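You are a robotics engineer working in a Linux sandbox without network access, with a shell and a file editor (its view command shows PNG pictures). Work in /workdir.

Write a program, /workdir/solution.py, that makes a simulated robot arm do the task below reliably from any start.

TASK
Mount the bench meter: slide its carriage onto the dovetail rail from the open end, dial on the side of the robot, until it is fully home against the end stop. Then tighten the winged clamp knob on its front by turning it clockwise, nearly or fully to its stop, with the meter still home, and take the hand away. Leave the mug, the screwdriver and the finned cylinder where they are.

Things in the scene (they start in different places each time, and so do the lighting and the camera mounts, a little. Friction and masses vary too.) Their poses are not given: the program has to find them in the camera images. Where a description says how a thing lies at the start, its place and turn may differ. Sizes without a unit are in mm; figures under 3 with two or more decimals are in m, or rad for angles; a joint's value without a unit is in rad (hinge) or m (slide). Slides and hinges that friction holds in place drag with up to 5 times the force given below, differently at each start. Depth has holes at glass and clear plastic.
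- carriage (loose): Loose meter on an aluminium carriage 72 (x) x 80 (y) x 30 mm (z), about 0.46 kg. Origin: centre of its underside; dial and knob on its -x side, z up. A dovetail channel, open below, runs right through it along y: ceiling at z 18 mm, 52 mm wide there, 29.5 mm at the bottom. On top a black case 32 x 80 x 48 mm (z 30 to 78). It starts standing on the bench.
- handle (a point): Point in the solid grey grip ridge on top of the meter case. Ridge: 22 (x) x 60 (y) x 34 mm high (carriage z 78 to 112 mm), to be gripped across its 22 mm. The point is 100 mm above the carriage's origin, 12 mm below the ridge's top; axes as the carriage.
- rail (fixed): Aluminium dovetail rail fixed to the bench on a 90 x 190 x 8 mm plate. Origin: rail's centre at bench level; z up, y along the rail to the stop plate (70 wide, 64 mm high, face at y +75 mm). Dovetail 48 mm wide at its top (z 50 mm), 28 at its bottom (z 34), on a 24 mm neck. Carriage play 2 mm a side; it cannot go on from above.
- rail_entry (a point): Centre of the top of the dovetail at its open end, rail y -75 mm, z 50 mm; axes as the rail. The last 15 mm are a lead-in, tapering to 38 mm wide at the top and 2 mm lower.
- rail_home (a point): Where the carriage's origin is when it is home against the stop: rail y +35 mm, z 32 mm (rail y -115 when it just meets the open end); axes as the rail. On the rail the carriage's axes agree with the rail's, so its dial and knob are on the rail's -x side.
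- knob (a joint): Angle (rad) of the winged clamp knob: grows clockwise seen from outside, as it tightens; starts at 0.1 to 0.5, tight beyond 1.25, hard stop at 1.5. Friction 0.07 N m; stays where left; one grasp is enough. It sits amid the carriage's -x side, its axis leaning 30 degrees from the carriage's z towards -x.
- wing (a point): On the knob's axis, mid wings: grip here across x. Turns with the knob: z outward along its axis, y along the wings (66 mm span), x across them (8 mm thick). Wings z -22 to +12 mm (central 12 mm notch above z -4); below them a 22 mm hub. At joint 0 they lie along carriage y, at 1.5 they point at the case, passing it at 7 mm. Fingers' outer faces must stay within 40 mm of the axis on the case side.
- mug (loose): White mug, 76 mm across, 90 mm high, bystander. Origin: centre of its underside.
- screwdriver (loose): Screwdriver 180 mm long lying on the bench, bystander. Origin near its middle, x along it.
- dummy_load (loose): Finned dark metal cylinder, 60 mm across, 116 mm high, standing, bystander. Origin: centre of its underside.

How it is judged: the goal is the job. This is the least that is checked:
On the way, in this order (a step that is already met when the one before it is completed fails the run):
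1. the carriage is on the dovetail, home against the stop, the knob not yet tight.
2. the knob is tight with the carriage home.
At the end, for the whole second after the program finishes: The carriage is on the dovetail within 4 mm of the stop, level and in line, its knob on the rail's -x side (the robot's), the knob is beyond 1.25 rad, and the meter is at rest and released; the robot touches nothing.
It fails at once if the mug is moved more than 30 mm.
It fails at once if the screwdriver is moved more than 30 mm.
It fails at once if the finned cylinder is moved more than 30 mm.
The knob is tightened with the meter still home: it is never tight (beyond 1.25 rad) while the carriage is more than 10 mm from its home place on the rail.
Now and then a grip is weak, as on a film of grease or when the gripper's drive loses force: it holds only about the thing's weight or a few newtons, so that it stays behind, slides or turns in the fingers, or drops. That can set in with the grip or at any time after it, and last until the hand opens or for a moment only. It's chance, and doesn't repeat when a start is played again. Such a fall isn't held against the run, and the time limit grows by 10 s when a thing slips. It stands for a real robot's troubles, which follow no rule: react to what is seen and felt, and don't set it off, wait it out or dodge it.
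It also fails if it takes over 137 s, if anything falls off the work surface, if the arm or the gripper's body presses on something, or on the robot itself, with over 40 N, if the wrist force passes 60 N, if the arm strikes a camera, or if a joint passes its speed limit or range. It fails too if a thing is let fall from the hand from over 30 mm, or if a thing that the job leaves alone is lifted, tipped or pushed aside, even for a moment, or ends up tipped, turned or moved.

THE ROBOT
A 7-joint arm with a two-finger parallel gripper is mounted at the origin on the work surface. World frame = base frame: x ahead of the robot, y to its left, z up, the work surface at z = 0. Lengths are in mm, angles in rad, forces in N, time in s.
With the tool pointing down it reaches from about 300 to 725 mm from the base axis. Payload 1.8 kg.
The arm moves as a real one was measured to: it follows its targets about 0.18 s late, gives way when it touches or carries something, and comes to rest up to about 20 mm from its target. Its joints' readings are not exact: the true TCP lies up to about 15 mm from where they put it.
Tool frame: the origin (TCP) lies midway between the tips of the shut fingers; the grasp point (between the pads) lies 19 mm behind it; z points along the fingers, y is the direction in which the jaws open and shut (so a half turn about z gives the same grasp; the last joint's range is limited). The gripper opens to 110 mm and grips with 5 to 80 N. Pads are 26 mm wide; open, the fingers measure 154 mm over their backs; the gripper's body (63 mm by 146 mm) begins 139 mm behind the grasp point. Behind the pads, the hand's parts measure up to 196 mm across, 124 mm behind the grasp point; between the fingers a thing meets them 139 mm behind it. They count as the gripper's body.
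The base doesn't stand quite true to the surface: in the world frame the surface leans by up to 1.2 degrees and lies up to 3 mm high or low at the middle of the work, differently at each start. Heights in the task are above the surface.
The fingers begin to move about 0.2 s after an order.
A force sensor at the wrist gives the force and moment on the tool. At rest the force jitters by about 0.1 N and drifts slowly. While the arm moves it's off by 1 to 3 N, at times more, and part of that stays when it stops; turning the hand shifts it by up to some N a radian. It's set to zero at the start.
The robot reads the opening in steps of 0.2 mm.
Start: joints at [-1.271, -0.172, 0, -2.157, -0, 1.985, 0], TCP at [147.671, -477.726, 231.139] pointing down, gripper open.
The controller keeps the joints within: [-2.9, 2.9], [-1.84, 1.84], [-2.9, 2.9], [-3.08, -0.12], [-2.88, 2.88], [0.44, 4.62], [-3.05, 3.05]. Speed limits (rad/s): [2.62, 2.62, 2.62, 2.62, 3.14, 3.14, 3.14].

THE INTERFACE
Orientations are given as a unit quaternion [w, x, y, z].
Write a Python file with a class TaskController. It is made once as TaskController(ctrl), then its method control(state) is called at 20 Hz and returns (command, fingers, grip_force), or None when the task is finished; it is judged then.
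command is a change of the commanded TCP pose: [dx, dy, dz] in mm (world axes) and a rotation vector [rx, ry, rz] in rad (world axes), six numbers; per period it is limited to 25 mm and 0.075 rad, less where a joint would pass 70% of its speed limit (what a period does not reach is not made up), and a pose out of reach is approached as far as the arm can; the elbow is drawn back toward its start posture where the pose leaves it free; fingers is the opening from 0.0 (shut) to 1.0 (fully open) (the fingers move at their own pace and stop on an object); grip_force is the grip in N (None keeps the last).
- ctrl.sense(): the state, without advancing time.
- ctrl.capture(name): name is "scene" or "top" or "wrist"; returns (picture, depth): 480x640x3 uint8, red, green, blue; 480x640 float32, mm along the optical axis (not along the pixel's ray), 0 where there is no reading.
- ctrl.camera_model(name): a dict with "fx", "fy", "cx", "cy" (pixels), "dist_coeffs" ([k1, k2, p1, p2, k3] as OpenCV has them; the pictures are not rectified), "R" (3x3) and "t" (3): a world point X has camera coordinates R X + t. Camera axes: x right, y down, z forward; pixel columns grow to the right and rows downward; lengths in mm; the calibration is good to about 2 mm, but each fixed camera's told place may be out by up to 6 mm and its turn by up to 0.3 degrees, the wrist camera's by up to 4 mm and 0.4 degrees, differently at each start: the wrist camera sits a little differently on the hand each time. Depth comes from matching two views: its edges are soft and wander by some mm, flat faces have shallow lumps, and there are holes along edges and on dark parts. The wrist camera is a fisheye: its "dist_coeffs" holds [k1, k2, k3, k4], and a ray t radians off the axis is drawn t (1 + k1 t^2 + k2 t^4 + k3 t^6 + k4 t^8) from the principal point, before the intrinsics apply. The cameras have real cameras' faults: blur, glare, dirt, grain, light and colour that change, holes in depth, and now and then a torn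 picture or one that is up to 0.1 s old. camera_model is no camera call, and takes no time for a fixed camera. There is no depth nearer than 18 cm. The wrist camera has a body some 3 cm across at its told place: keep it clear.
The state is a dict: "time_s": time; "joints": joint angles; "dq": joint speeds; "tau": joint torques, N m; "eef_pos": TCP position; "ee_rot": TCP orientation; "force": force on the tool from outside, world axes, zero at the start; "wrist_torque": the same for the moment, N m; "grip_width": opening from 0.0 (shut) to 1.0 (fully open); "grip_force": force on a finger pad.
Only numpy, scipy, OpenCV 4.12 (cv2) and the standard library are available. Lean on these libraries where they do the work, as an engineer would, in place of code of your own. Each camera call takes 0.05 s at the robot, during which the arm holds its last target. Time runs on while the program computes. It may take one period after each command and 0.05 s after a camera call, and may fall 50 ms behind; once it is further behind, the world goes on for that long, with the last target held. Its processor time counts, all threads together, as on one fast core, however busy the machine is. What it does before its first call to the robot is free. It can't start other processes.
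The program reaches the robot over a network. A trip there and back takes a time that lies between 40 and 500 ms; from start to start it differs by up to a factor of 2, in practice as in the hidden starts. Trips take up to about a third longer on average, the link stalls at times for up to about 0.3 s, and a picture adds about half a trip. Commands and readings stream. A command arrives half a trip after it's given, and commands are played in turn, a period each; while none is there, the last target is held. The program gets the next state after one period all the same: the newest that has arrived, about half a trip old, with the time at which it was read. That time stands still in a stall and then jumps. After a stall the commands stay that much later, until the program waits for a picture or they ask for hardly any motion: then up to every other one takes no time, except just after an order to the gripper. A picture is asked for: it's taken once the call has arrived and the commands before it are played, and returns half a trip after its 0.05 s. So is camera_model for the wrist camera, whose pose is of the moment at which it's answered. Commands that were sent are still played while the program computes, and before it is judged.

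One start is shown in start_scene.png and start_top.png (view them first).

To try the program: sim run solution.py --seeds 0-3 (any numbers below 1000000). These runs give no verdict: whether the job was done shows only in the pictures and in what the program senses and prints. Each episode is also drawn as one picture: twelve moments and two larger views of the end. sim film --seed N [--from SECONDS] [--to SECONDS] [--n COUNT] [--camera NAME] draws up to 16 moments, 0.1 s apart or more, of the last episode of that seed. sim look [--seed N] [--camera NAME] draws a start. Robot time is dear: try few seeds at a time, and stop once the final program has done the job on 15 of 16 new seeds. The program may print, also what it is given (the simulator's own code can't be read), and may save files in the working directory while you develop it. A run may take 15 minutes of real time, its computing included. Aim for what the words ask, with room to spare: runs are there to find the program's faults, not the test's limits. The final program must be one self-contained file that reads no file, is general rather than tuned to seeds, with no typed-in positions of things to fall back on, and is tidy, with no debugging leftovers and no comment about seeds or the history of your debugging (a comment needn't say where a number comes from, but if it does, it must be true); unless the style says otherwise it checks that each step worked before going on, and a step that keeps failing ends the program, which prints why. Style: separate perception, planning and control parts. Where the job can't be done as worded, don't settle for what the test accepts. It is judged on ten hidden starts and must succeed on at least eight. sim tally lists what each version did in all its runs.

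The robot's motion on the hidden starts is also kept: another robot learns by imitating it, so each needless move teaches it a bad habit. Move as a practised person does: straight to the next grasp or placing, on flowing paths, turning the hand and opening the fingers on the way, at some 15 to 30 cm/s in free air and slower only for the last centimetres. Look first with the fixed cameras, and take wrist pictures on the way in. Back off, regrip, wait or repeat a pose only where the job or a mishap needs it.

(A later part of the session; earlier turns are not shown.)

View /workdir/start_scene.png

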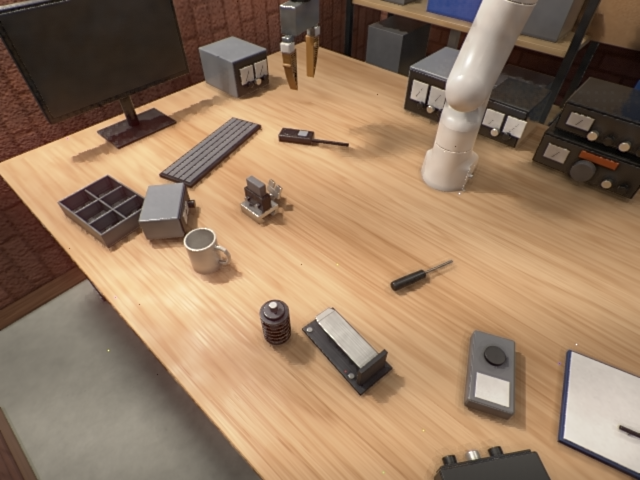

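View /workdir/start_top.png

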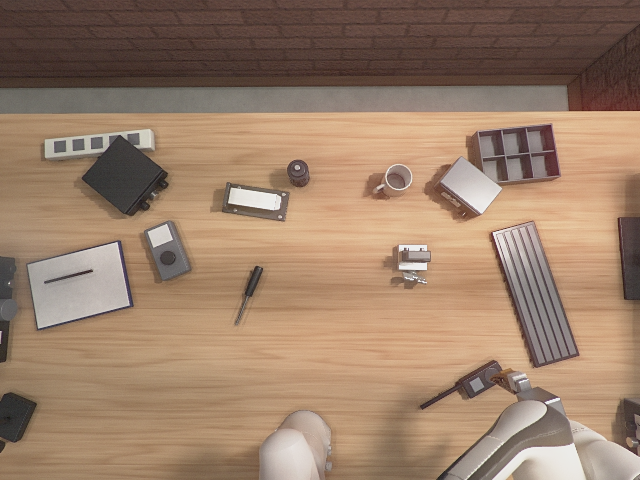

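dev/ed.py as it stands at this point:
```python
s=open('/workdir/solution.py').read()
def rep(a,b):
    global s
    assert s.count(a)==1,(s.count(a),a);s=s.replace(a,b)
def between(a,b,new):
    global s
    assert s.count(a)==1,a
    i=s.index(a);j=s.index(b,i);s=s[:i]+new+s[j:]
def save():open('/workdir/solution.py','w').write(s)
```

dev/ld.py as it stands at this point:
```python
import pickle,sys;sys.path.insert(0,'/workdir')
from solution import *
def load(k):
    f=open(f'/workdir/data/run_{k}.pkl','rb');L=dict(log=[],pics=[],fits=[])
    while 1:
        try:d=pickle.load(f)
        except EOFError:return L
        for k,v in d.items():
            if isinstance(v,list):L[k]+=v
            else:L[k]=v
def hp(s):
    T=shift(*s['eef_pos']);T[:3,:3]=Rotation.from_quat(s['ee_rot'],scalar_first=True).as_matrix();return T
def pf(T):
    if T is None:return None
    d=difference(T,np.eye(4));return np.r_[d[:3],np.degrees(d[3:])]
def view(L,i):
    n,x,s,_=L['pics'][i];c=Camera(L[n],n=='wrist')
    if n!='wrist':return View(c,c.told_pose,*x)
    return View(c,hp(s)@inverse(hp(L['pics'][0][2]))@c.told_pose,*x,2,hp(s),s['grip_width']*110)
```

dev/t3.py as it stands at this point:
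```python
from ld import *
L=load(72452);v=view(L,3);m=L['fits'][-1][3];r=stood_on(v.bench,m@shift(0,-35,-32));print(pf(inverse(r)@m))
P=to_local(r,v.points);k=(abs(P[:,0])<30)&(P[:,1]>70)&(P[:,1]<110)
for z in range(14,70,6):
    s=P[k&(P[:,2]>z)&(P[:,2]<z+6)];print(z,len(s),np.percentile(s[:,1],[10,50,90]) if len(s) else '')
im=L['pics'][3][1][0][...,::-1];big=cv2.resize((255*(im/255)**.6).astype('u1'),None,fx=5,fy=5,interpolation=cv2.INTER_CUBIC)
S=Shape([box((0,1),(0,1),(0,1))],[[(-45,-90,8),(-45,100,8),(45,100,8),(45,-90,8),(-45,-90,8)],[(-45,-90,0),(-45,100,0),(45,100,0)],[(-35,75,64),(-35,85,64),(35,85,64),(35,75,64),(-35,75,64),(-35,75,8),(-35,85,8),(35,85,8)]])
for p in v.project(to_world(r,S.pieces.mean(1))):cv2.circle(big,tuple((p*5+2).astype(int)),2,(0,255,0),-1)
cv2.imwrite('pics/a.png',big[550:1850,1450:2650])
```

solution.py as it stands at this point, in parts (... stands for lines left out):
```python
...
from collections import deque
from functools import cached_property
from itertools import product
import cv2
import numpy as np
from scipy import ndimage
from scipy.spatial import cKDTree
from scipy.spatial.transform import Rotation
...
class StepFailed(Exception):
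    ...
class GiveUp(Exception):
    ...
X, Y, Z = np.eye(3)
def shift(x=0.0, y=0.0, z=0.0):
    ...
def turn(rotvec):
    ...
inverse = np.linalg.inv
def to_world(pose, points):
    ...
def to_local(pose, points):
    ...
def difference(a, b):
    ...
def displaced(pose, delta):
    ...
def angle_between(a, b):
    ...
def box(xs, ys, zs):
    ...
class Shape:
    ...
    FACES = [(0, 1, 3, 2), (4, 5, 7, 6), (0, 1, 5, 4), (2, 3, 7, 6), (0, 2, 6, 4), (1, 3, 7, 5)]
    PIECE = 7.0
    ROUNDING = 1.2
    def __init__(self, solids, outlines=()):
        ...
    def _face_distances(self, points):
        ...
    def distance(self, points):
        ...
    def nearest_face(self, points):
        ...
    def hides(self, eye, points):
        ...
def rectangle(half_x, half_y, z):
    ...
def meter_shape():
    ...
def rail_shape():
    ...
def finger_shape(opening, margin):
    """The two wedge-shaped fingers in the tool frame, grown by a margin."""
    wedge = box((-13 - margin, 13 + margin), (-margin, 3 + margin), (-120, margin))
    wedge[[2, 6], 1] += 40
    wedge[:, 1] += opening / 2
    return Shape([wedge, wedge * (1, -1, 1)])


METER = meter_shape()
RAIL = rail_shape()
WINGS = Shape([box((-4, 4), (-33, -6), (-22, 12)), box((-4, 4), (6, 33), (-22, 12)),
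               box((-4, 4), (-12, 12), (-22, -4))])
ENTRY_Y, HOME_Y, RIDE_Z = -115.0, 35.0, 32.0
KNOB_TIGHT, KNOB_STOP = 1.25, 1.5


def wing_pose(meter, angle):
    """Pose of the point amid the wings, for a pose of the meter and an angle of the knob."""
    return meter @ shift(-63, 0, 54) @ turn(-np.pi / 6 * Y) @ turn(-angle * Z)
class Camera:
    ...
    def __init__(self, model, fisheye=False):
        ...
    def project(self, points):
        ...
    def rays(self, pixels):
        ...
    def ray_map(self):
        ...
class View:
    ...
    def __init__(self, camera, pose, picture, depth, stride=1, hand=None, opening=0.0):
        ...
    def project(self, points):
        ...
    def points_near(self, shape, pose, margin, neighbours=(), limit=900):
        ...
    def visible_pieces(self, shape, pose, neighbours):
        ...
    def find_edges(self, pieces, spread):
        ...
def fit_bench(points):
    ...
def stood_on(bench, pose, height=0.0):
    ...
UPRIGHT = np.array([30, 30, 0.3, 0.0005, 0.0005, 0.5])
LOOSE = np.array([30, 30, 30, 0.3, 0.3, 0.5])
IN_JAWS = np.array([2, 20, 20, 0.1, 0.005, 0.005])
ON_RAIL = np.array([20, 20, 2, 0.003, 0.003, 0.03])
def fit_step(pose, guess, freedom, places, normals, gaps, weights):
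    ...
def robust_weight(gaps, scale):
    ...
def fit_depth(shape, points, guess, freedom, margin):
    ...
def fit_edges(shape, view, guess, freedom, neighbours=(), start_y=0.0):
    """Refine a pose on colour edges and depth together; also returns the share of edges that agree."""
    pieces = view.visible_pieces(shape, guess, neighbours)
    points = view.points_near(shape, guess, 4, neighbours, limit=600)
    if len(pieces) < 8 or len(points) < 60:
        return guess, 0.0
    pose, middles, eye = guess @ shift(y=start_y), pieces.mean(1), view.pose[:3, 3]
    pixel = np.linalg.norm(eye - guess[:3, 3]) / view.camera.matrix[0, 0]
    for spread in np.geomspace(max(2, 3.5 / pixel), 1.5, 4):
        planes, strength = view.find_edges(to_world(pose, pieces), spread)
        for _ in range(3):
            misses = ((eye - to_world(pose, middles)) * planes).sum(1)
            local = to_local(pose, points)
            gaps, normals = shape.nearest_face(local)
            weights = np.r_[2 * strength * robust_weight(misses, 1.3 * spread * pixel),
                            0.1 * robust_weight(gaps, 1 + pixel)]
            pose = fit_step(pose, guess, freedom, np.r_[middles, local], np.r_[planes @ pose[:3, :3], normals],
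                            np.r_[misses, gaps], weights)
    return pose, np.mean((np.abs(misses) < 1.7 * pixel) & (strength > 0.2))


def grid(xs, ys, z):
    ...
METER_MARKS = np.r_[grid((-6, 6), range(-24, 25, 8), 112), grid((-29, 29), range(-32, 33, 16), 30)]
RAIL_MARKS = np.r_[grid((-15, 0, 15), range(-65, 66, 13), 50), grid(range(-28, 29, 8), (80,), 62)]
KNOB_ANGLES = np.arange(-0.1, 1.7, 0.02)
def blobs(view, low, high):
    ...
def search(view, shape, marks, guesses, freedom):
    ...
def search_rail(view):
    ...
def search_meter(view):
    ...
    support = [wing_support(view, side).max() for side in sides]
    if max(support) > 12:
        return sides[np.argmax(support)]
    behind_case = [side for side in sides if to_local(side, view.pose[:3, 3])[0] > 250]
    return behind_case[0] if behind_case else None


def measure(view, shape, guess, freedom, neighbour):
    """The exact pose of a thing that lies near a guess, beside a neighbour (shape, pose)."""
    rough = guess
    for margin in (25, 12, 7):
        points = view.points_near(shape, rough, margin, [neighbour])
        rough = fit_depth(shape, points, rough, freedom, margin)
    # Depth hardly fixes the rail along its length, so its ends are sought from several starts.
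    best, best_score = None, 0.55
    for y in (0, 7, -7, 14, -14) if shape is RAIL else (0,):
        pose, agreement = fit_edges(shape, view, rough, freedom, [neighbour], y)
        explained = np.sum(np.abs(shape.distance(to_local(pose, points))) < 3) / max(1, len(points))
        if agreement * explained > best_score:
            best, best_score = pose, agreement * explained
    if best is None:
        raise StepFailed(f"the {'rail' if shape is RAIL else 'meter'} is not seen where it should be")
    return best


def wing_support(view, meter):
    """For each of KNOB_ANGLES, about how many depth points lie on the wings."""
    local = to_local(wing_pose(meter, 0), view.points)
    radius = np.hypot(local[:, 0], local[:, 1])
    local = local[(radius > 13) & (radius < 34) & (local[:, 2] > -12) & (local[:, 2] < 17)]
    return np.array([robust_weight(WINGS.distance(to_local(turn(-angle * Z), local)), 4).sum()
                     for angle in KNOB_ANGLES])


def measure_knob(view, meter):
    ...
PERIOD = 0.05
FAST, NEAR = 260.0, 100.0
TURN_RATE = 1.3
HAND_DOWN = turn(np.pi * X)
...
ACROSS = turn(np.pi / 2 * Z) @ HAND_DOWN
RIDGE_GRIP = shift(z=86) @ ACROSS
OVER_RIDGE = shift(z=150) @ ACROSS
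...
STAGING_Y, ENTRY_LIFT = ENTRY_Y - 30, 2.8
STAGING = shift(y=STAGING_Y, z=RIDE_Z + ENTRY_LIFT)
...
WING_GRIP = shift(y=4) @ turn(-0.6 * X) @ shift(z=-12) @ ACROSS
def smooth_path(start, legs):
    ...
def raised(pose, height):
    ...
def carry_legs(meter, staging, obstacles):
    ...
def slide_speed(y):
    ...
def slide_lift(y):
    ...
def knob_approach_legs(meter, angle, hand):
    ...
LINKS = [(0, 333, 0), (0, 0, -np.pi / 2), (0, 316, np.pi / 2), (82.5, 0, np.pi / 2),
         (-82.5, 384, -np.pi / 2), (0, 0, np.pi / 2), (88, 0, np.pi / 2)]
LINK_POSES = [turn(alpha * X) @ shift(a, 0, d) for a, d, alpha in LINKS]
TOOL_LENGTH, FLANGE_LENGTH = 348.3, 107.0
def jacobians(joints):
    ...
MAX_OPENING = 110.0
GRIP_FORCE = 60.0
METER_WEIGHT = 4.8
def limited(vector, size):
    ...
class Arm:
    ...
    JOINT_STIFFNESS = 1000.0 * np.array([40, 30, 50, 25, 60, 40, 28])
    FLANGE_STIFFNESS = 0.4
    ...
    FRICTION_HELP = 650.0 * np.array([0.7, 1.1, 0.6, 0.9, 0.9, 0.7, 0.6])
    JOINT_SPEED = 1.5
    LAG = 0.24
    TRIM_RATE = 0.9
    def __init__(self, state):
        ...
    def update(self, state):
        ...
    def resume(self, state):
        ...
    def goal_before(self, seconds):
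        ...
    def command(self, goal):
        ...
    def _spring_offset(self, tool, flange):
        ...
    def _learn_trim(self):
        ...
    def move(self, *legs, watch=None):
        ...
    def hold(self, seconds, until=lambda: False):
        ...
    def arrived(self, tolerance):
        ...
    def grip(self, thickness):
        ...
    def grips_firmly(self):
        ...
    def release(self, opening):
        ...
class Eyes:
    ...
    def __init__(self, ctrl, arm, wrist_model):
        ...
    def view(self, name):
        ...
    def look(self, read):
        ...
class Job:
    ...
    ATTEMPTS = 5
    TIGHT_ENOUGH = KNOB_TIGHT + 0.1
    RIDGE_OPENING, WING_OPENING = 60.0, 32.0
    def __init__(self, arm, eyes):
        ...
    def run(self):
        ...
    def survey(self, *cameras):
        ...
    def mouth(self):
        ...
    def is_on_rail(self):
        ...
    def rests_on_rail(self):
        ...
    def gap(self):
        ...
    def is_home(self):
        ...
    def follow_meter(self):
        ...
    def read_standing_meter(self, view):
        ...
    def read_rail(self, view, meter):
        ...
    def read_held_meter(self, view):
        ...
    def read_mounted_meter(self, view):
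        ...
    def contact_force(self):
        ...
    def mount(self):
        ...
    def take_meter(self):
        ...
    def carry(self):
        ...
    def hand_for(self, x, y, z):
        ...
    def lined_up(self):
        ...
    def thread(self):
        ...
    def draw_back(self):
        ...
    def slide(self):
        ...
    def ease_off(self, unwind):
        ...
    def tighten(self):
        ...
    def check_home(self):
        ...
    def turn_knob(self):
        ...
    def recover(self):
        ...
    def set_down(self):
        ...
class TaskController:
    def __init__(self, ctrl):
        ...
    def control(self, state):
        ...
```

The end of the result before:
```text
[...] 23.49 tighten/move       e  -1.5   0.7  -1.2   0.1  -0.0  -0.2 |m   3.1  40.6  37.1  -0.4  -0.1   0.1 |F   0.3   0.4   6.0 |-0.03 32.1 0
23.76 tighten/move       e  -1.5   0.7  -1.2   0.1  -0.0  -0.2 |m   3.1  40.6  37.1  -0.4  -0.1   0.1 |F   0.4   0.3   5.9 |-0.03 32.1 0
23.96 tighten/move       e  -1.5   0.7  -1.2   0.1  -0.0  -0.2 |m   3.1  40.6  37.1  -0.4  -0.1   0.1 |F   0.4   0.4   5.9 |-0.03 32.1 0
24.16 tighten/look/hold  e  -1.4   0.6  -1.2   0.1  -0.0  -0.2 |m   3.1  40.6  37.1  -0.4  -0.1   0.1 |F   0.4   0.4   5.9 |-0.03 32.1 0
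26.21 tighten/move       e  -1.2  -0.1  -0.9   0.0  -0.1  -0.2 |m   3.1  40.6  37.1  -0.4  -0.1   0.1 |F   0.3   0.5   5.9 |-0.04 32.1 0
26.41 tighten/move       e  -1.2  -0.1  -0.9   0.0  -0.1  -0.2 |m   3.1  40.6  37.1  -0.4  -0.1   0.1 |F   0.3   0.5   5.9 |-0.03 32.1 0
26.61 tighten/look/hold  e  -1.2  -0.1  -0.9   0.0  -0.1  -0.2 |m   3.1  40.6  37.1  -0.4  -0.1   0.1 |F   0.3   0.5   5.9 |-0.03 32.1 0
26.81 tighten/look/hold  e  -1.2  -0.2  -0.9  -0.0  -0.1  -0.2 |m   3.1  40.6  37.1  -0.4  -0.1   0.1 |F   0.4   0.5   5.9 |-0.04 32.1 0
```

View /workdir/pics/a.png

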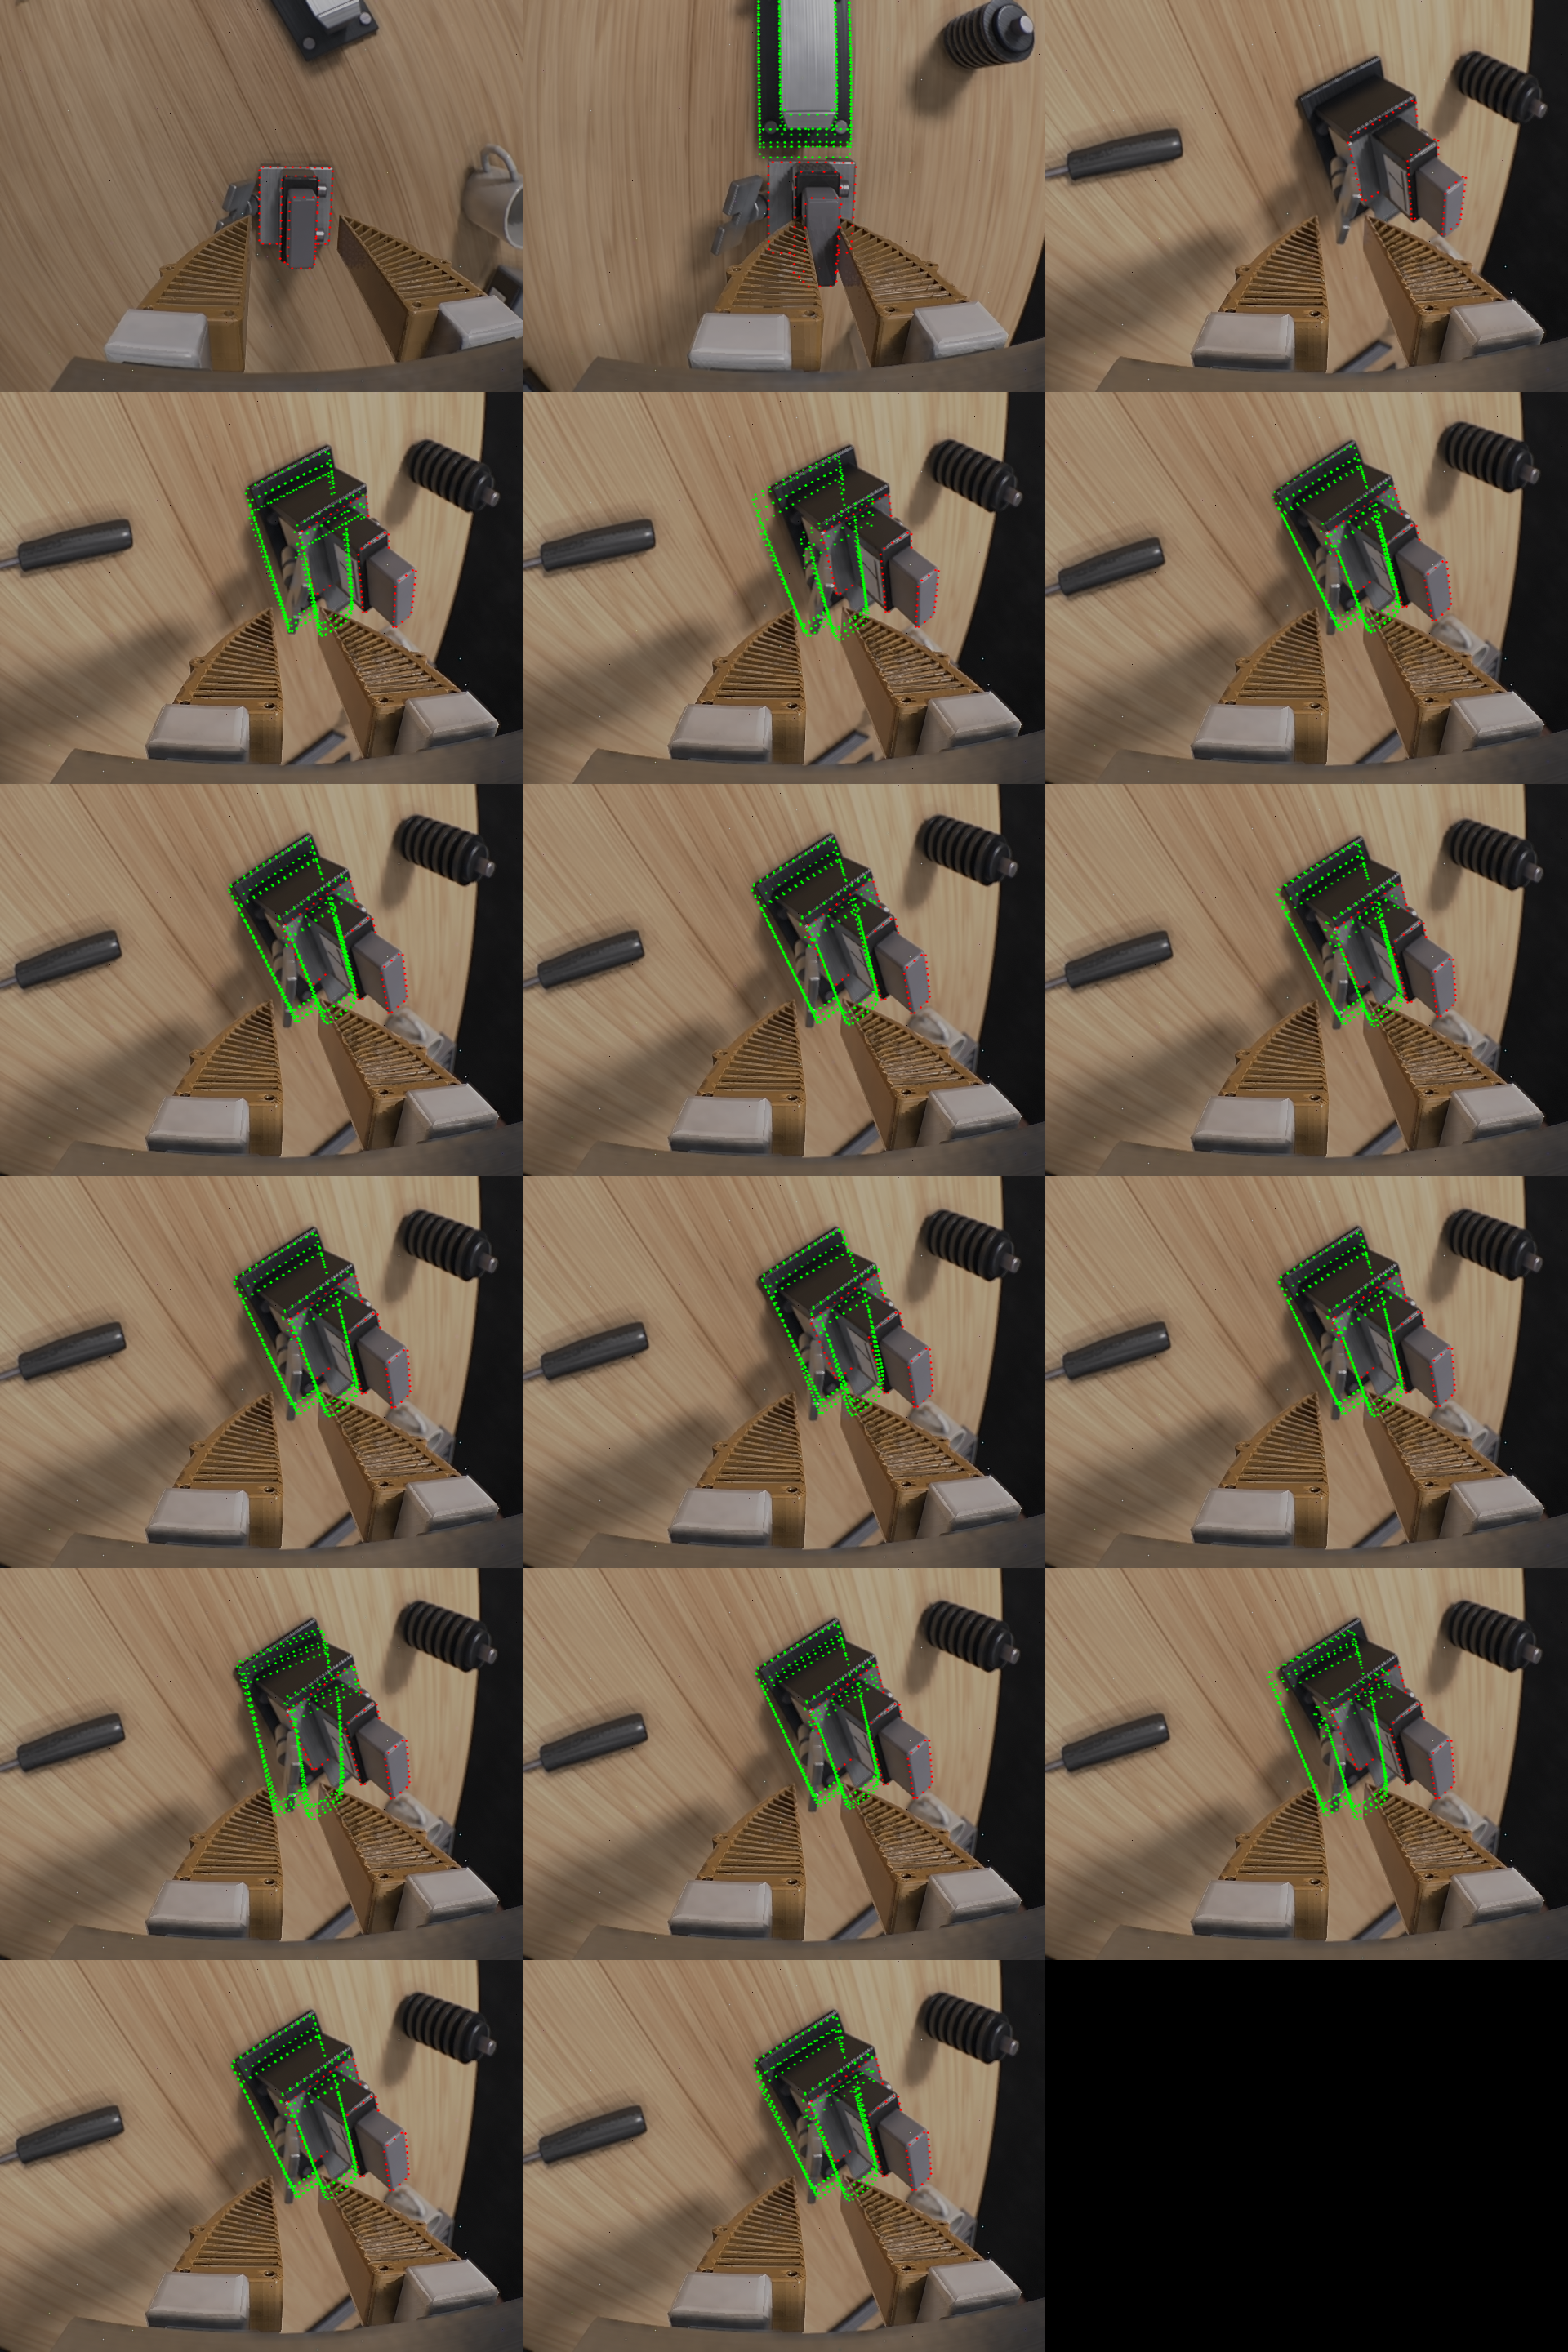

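```bash
cd /workdir; cp data/run_72452.pkl data/run_b3.pkl; python3 - <<'E'
import sys;sys.path.insert(0,'dev')
from ed import *
rep("ENTRY_Y, HOME_Y, RIDE_Z =","HUB = Shape([box((-12, 12), (-12, 12), (-55, -22))])\nENTRY_Y, HOME_Y, RIDE_Z =")
rep('''def measure(view, shape, guess, freedom, neighbour):
    """The exact pose of a thing that lies near a guess, beside a neighbour (shape, pose)."""''','''def measure(view, shape, guess, freedom, *neighbours):
    """The exact pose of a thing that lies near a guess, beside neighbours (shape, pose)."""''')
rep("margin, [neighbour])","margin, neighbours)");rep("[neighbour], y)","neighbours, y)")
rep("    if len(pieces) < 8 or len(points) < 60:","    if len(pieces) < 8:")
rep("def wing_support",'''def rail_under(view, meter, knob):
    """The pose of the rail that the meter sits on, from the little that shows of it; None if that is unclear."""
    wings = wing_pose(meter, knob)
    neighbours = (METER, meter), (WINGS, wings), (HUB, wings)
    guesses = [stood_on(view.bench, meter @ shift(y=gap - HOME_Y)) for gap in (0, 4, 8, 13, 18)]
    fits = [fit_edges(RAIL, view, guess, UNDER_METER, neighbours) for guess in guesses]
    pose, agreement = max(fits, key=lambda fit: fit[1])
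    return pose if agreement > 0.65 else None


def wing_support''')
rep("IN_JAWS =","UNDER_METER = np.array([0.7, 5, 0.3, 0.0005, 0.0005, 0.02])\nIN_JAWS =")
save()
E
cat > dev/t3.py <<'E'
from ld import *
import solution
np.set_printoptions(precision=2,suppress=True,linewidth=250)
L=load('b3');l=L['log'][-1];fe=fit_edges;A=[]
def f(*a):r=fe(*a);A.append(r);return r
solution.fit_edges=f
for i in range(3,len(L['pics'])):
    v=view(L,i);g=stood_on(v.bench,l['meter'],32);w=wing_pose(g,.3);A.clear()
    try:
        m=measure(v,METER,g,ON_RAIL,(RAIL,g@shift(0,-35,-32)),(WINGS,w),(HUB,w));k=measure_knob(v,m);r=rail_under(v,m,k)
        print(i,pf(v.bench)[2:5],pf(m),'%.2f %.0f'%(k,wing_support(v,m).max()),pf(inverse(r)@m)[[0,1,2,5]] if r is not None else 0,*['%.2f(%.0f)'%(a,(inverse(p)@m)[1,3]) for p,a in A])
    except StepFailed as e:print(i,e,pf(v.bench),pf(A[0][0]),A[0][1])
D=[]
for i in (3,4,5):
    im,z=L['pics'][i][1];c=cv2.applyColorMap(np.clip((z-180),0,255).astype('u1'),cv2.COLORMAP_TURBO);c[z==0]=0;D.append(np.vstack([im[40:340,280:580,::-1],c[40:340,280:580]]))
cv2.imwrite('pics/a.png',cv2.resize(np.hstack(D),None,fx=2,fy=2))
E
python3 dev/t3.py
```

View /workdir/pics/a.png

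```text
3 [-13.32  -0.24  -2.28] [615.2   66.97  42.01  -0.4   -2.13   2.13] 0.38 221 [-1.06 34.75 31.04 -0.53] 0.86(0) 0.97(35) 0.93(34) 0.93(34) 0.64(25) 0.51(15)
4 [-14.31  -0.08  -2.13] [613.15  70.25  39.56  -0.2   -1.93   2.21] 0.40 216 [-1.37 34.27 31.57 -1.11] 0.95(0) 0.97(35) 0.97(34) 0.93(34) 0.73(25) 0.48(15)
5 [-14.48  -0.04  -2.14] [613.18  70.08  39.66  -0.28  -2.01   2.54] 0.42 224 [-1.34 34.04 31.63 -0.85] 0.94(-0) 0.96(34) 1.00(34) 0.97(34) 0.69(25) 0.47(15)
6 [-14.81  -0.23  -2.16] [612.29  72.12  39.71   0.19  -2.23   3.47] 0.40 176 [-1.56 35.02 31.82 -0.07] 0.86(0) 1.00(35) 0.86(35) 0.95(35) 0.55(25) 0.55(17)
7 [-14.38  -0.06  -2.14] [613.72  69.57  39.77  -0.2   -2.16   2.88] 0.40 191 [-1.34 34.36 31.72 -0.76] 0.90(0) 0.98(35) 0.91(34) 0.98(34) 0.54(25) 0.48(19)
8 [-14.58  -0.07  -2.16] [613.59  69.48  39.78  -0.22  -2.09   2.77] 0.42 193 [-1.39 34.67 31.35 -0.92] 0.90(0) 1.00(35) 1.00(34) 1.00(34) 0.54(25) 0.48(18)
9 [-14.59  -0.12  -2.19] [613.89  68.06  39.97  -0.29  -2.12   2.82] 0.42 189 [-1.44 34.85 31.34 -0.55] 0.87(0) 1.00(35) 0.88(34) 0.89(34) 0.50(25) 0.53(20)
10 [-14.38  -0.09  -2.16] [613.6   69.51  39.87  -0.3   -2.05   2.87] 0.40 183 [-1.36 34.65 31.37 -0.72] 0.92(0) 1.00(35) 0.91(34) 0.91(34) 0.53(25) 0.51(19)
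11 [-14.47  -0.09  -2.16] [613.52  69.42  39.8   -0.35  -2.     2.53] 0.40 183 [-1.43 34.55 31.25 -1.01] 0.92(-0) 1.00(35) 1.00(34) 1.00(34) 0.49(25) 0.53(19)
12 [-14.57  -0.1   -2.18] [613.36  69.26  39.96  -0.41  -1.97   2.61] 0.42 188 [-1.6  34.69 31.38 -0.98] 0.87(0) 1.00(35) 0.86(34) 0.98(34) 0.51(25) 0.56(20)
13 [-14.45  -0.08  -2.15] [613.51  69.43  39.88  -0.35  -2.07   2.74] 0.42 184 [-1.4  34.44 31.34 -0.86] 0.93(-0) 1.00(34) 0.91(34) 0.90(34) 0.49(25) 0.52(20)
14 [-14.32  -0.06  -2.14] [613.39  69.53  39.83  -0.3   -1.97   2.93] 0.42 182 [-1.59 34.7  31.41 -0.64] 0.92(0) 0.98(35) 0.91(34) 0.88(34) 0.53(25) 0.54(20)
15 [-14.51  -0.08  -2.18] [613.71  69.54  40.13  -0.33  -2.05   2.71] 0.40 180 [-1.51 34.66 31.4  -0.81] 0.90(-0) 1.00(35) 0.89(34) 0.91(34) 0.48(25) 0.51(19)
16 [-14.57  -0.04  -2.16] [613.69  69.46  39.82  -0.29  -2.11   2.97] 0.40 197 [-1.34 34.61 31.4  -0.53] 0.88(0) 1.00(35) 0.88(34) 0.88(34) 0.50(25) 0.51(20)
17 [-14.47  -0.06  -2.15] [613.72  69.75  39.85  -0.22  -2.18   2.98] 0.40 196 [-1.35 34.86 31.38 -0.53] 0.90(0) 1.00(35) 0.89(34) 0.88(34) 0.53(25) 0.54(21)
```

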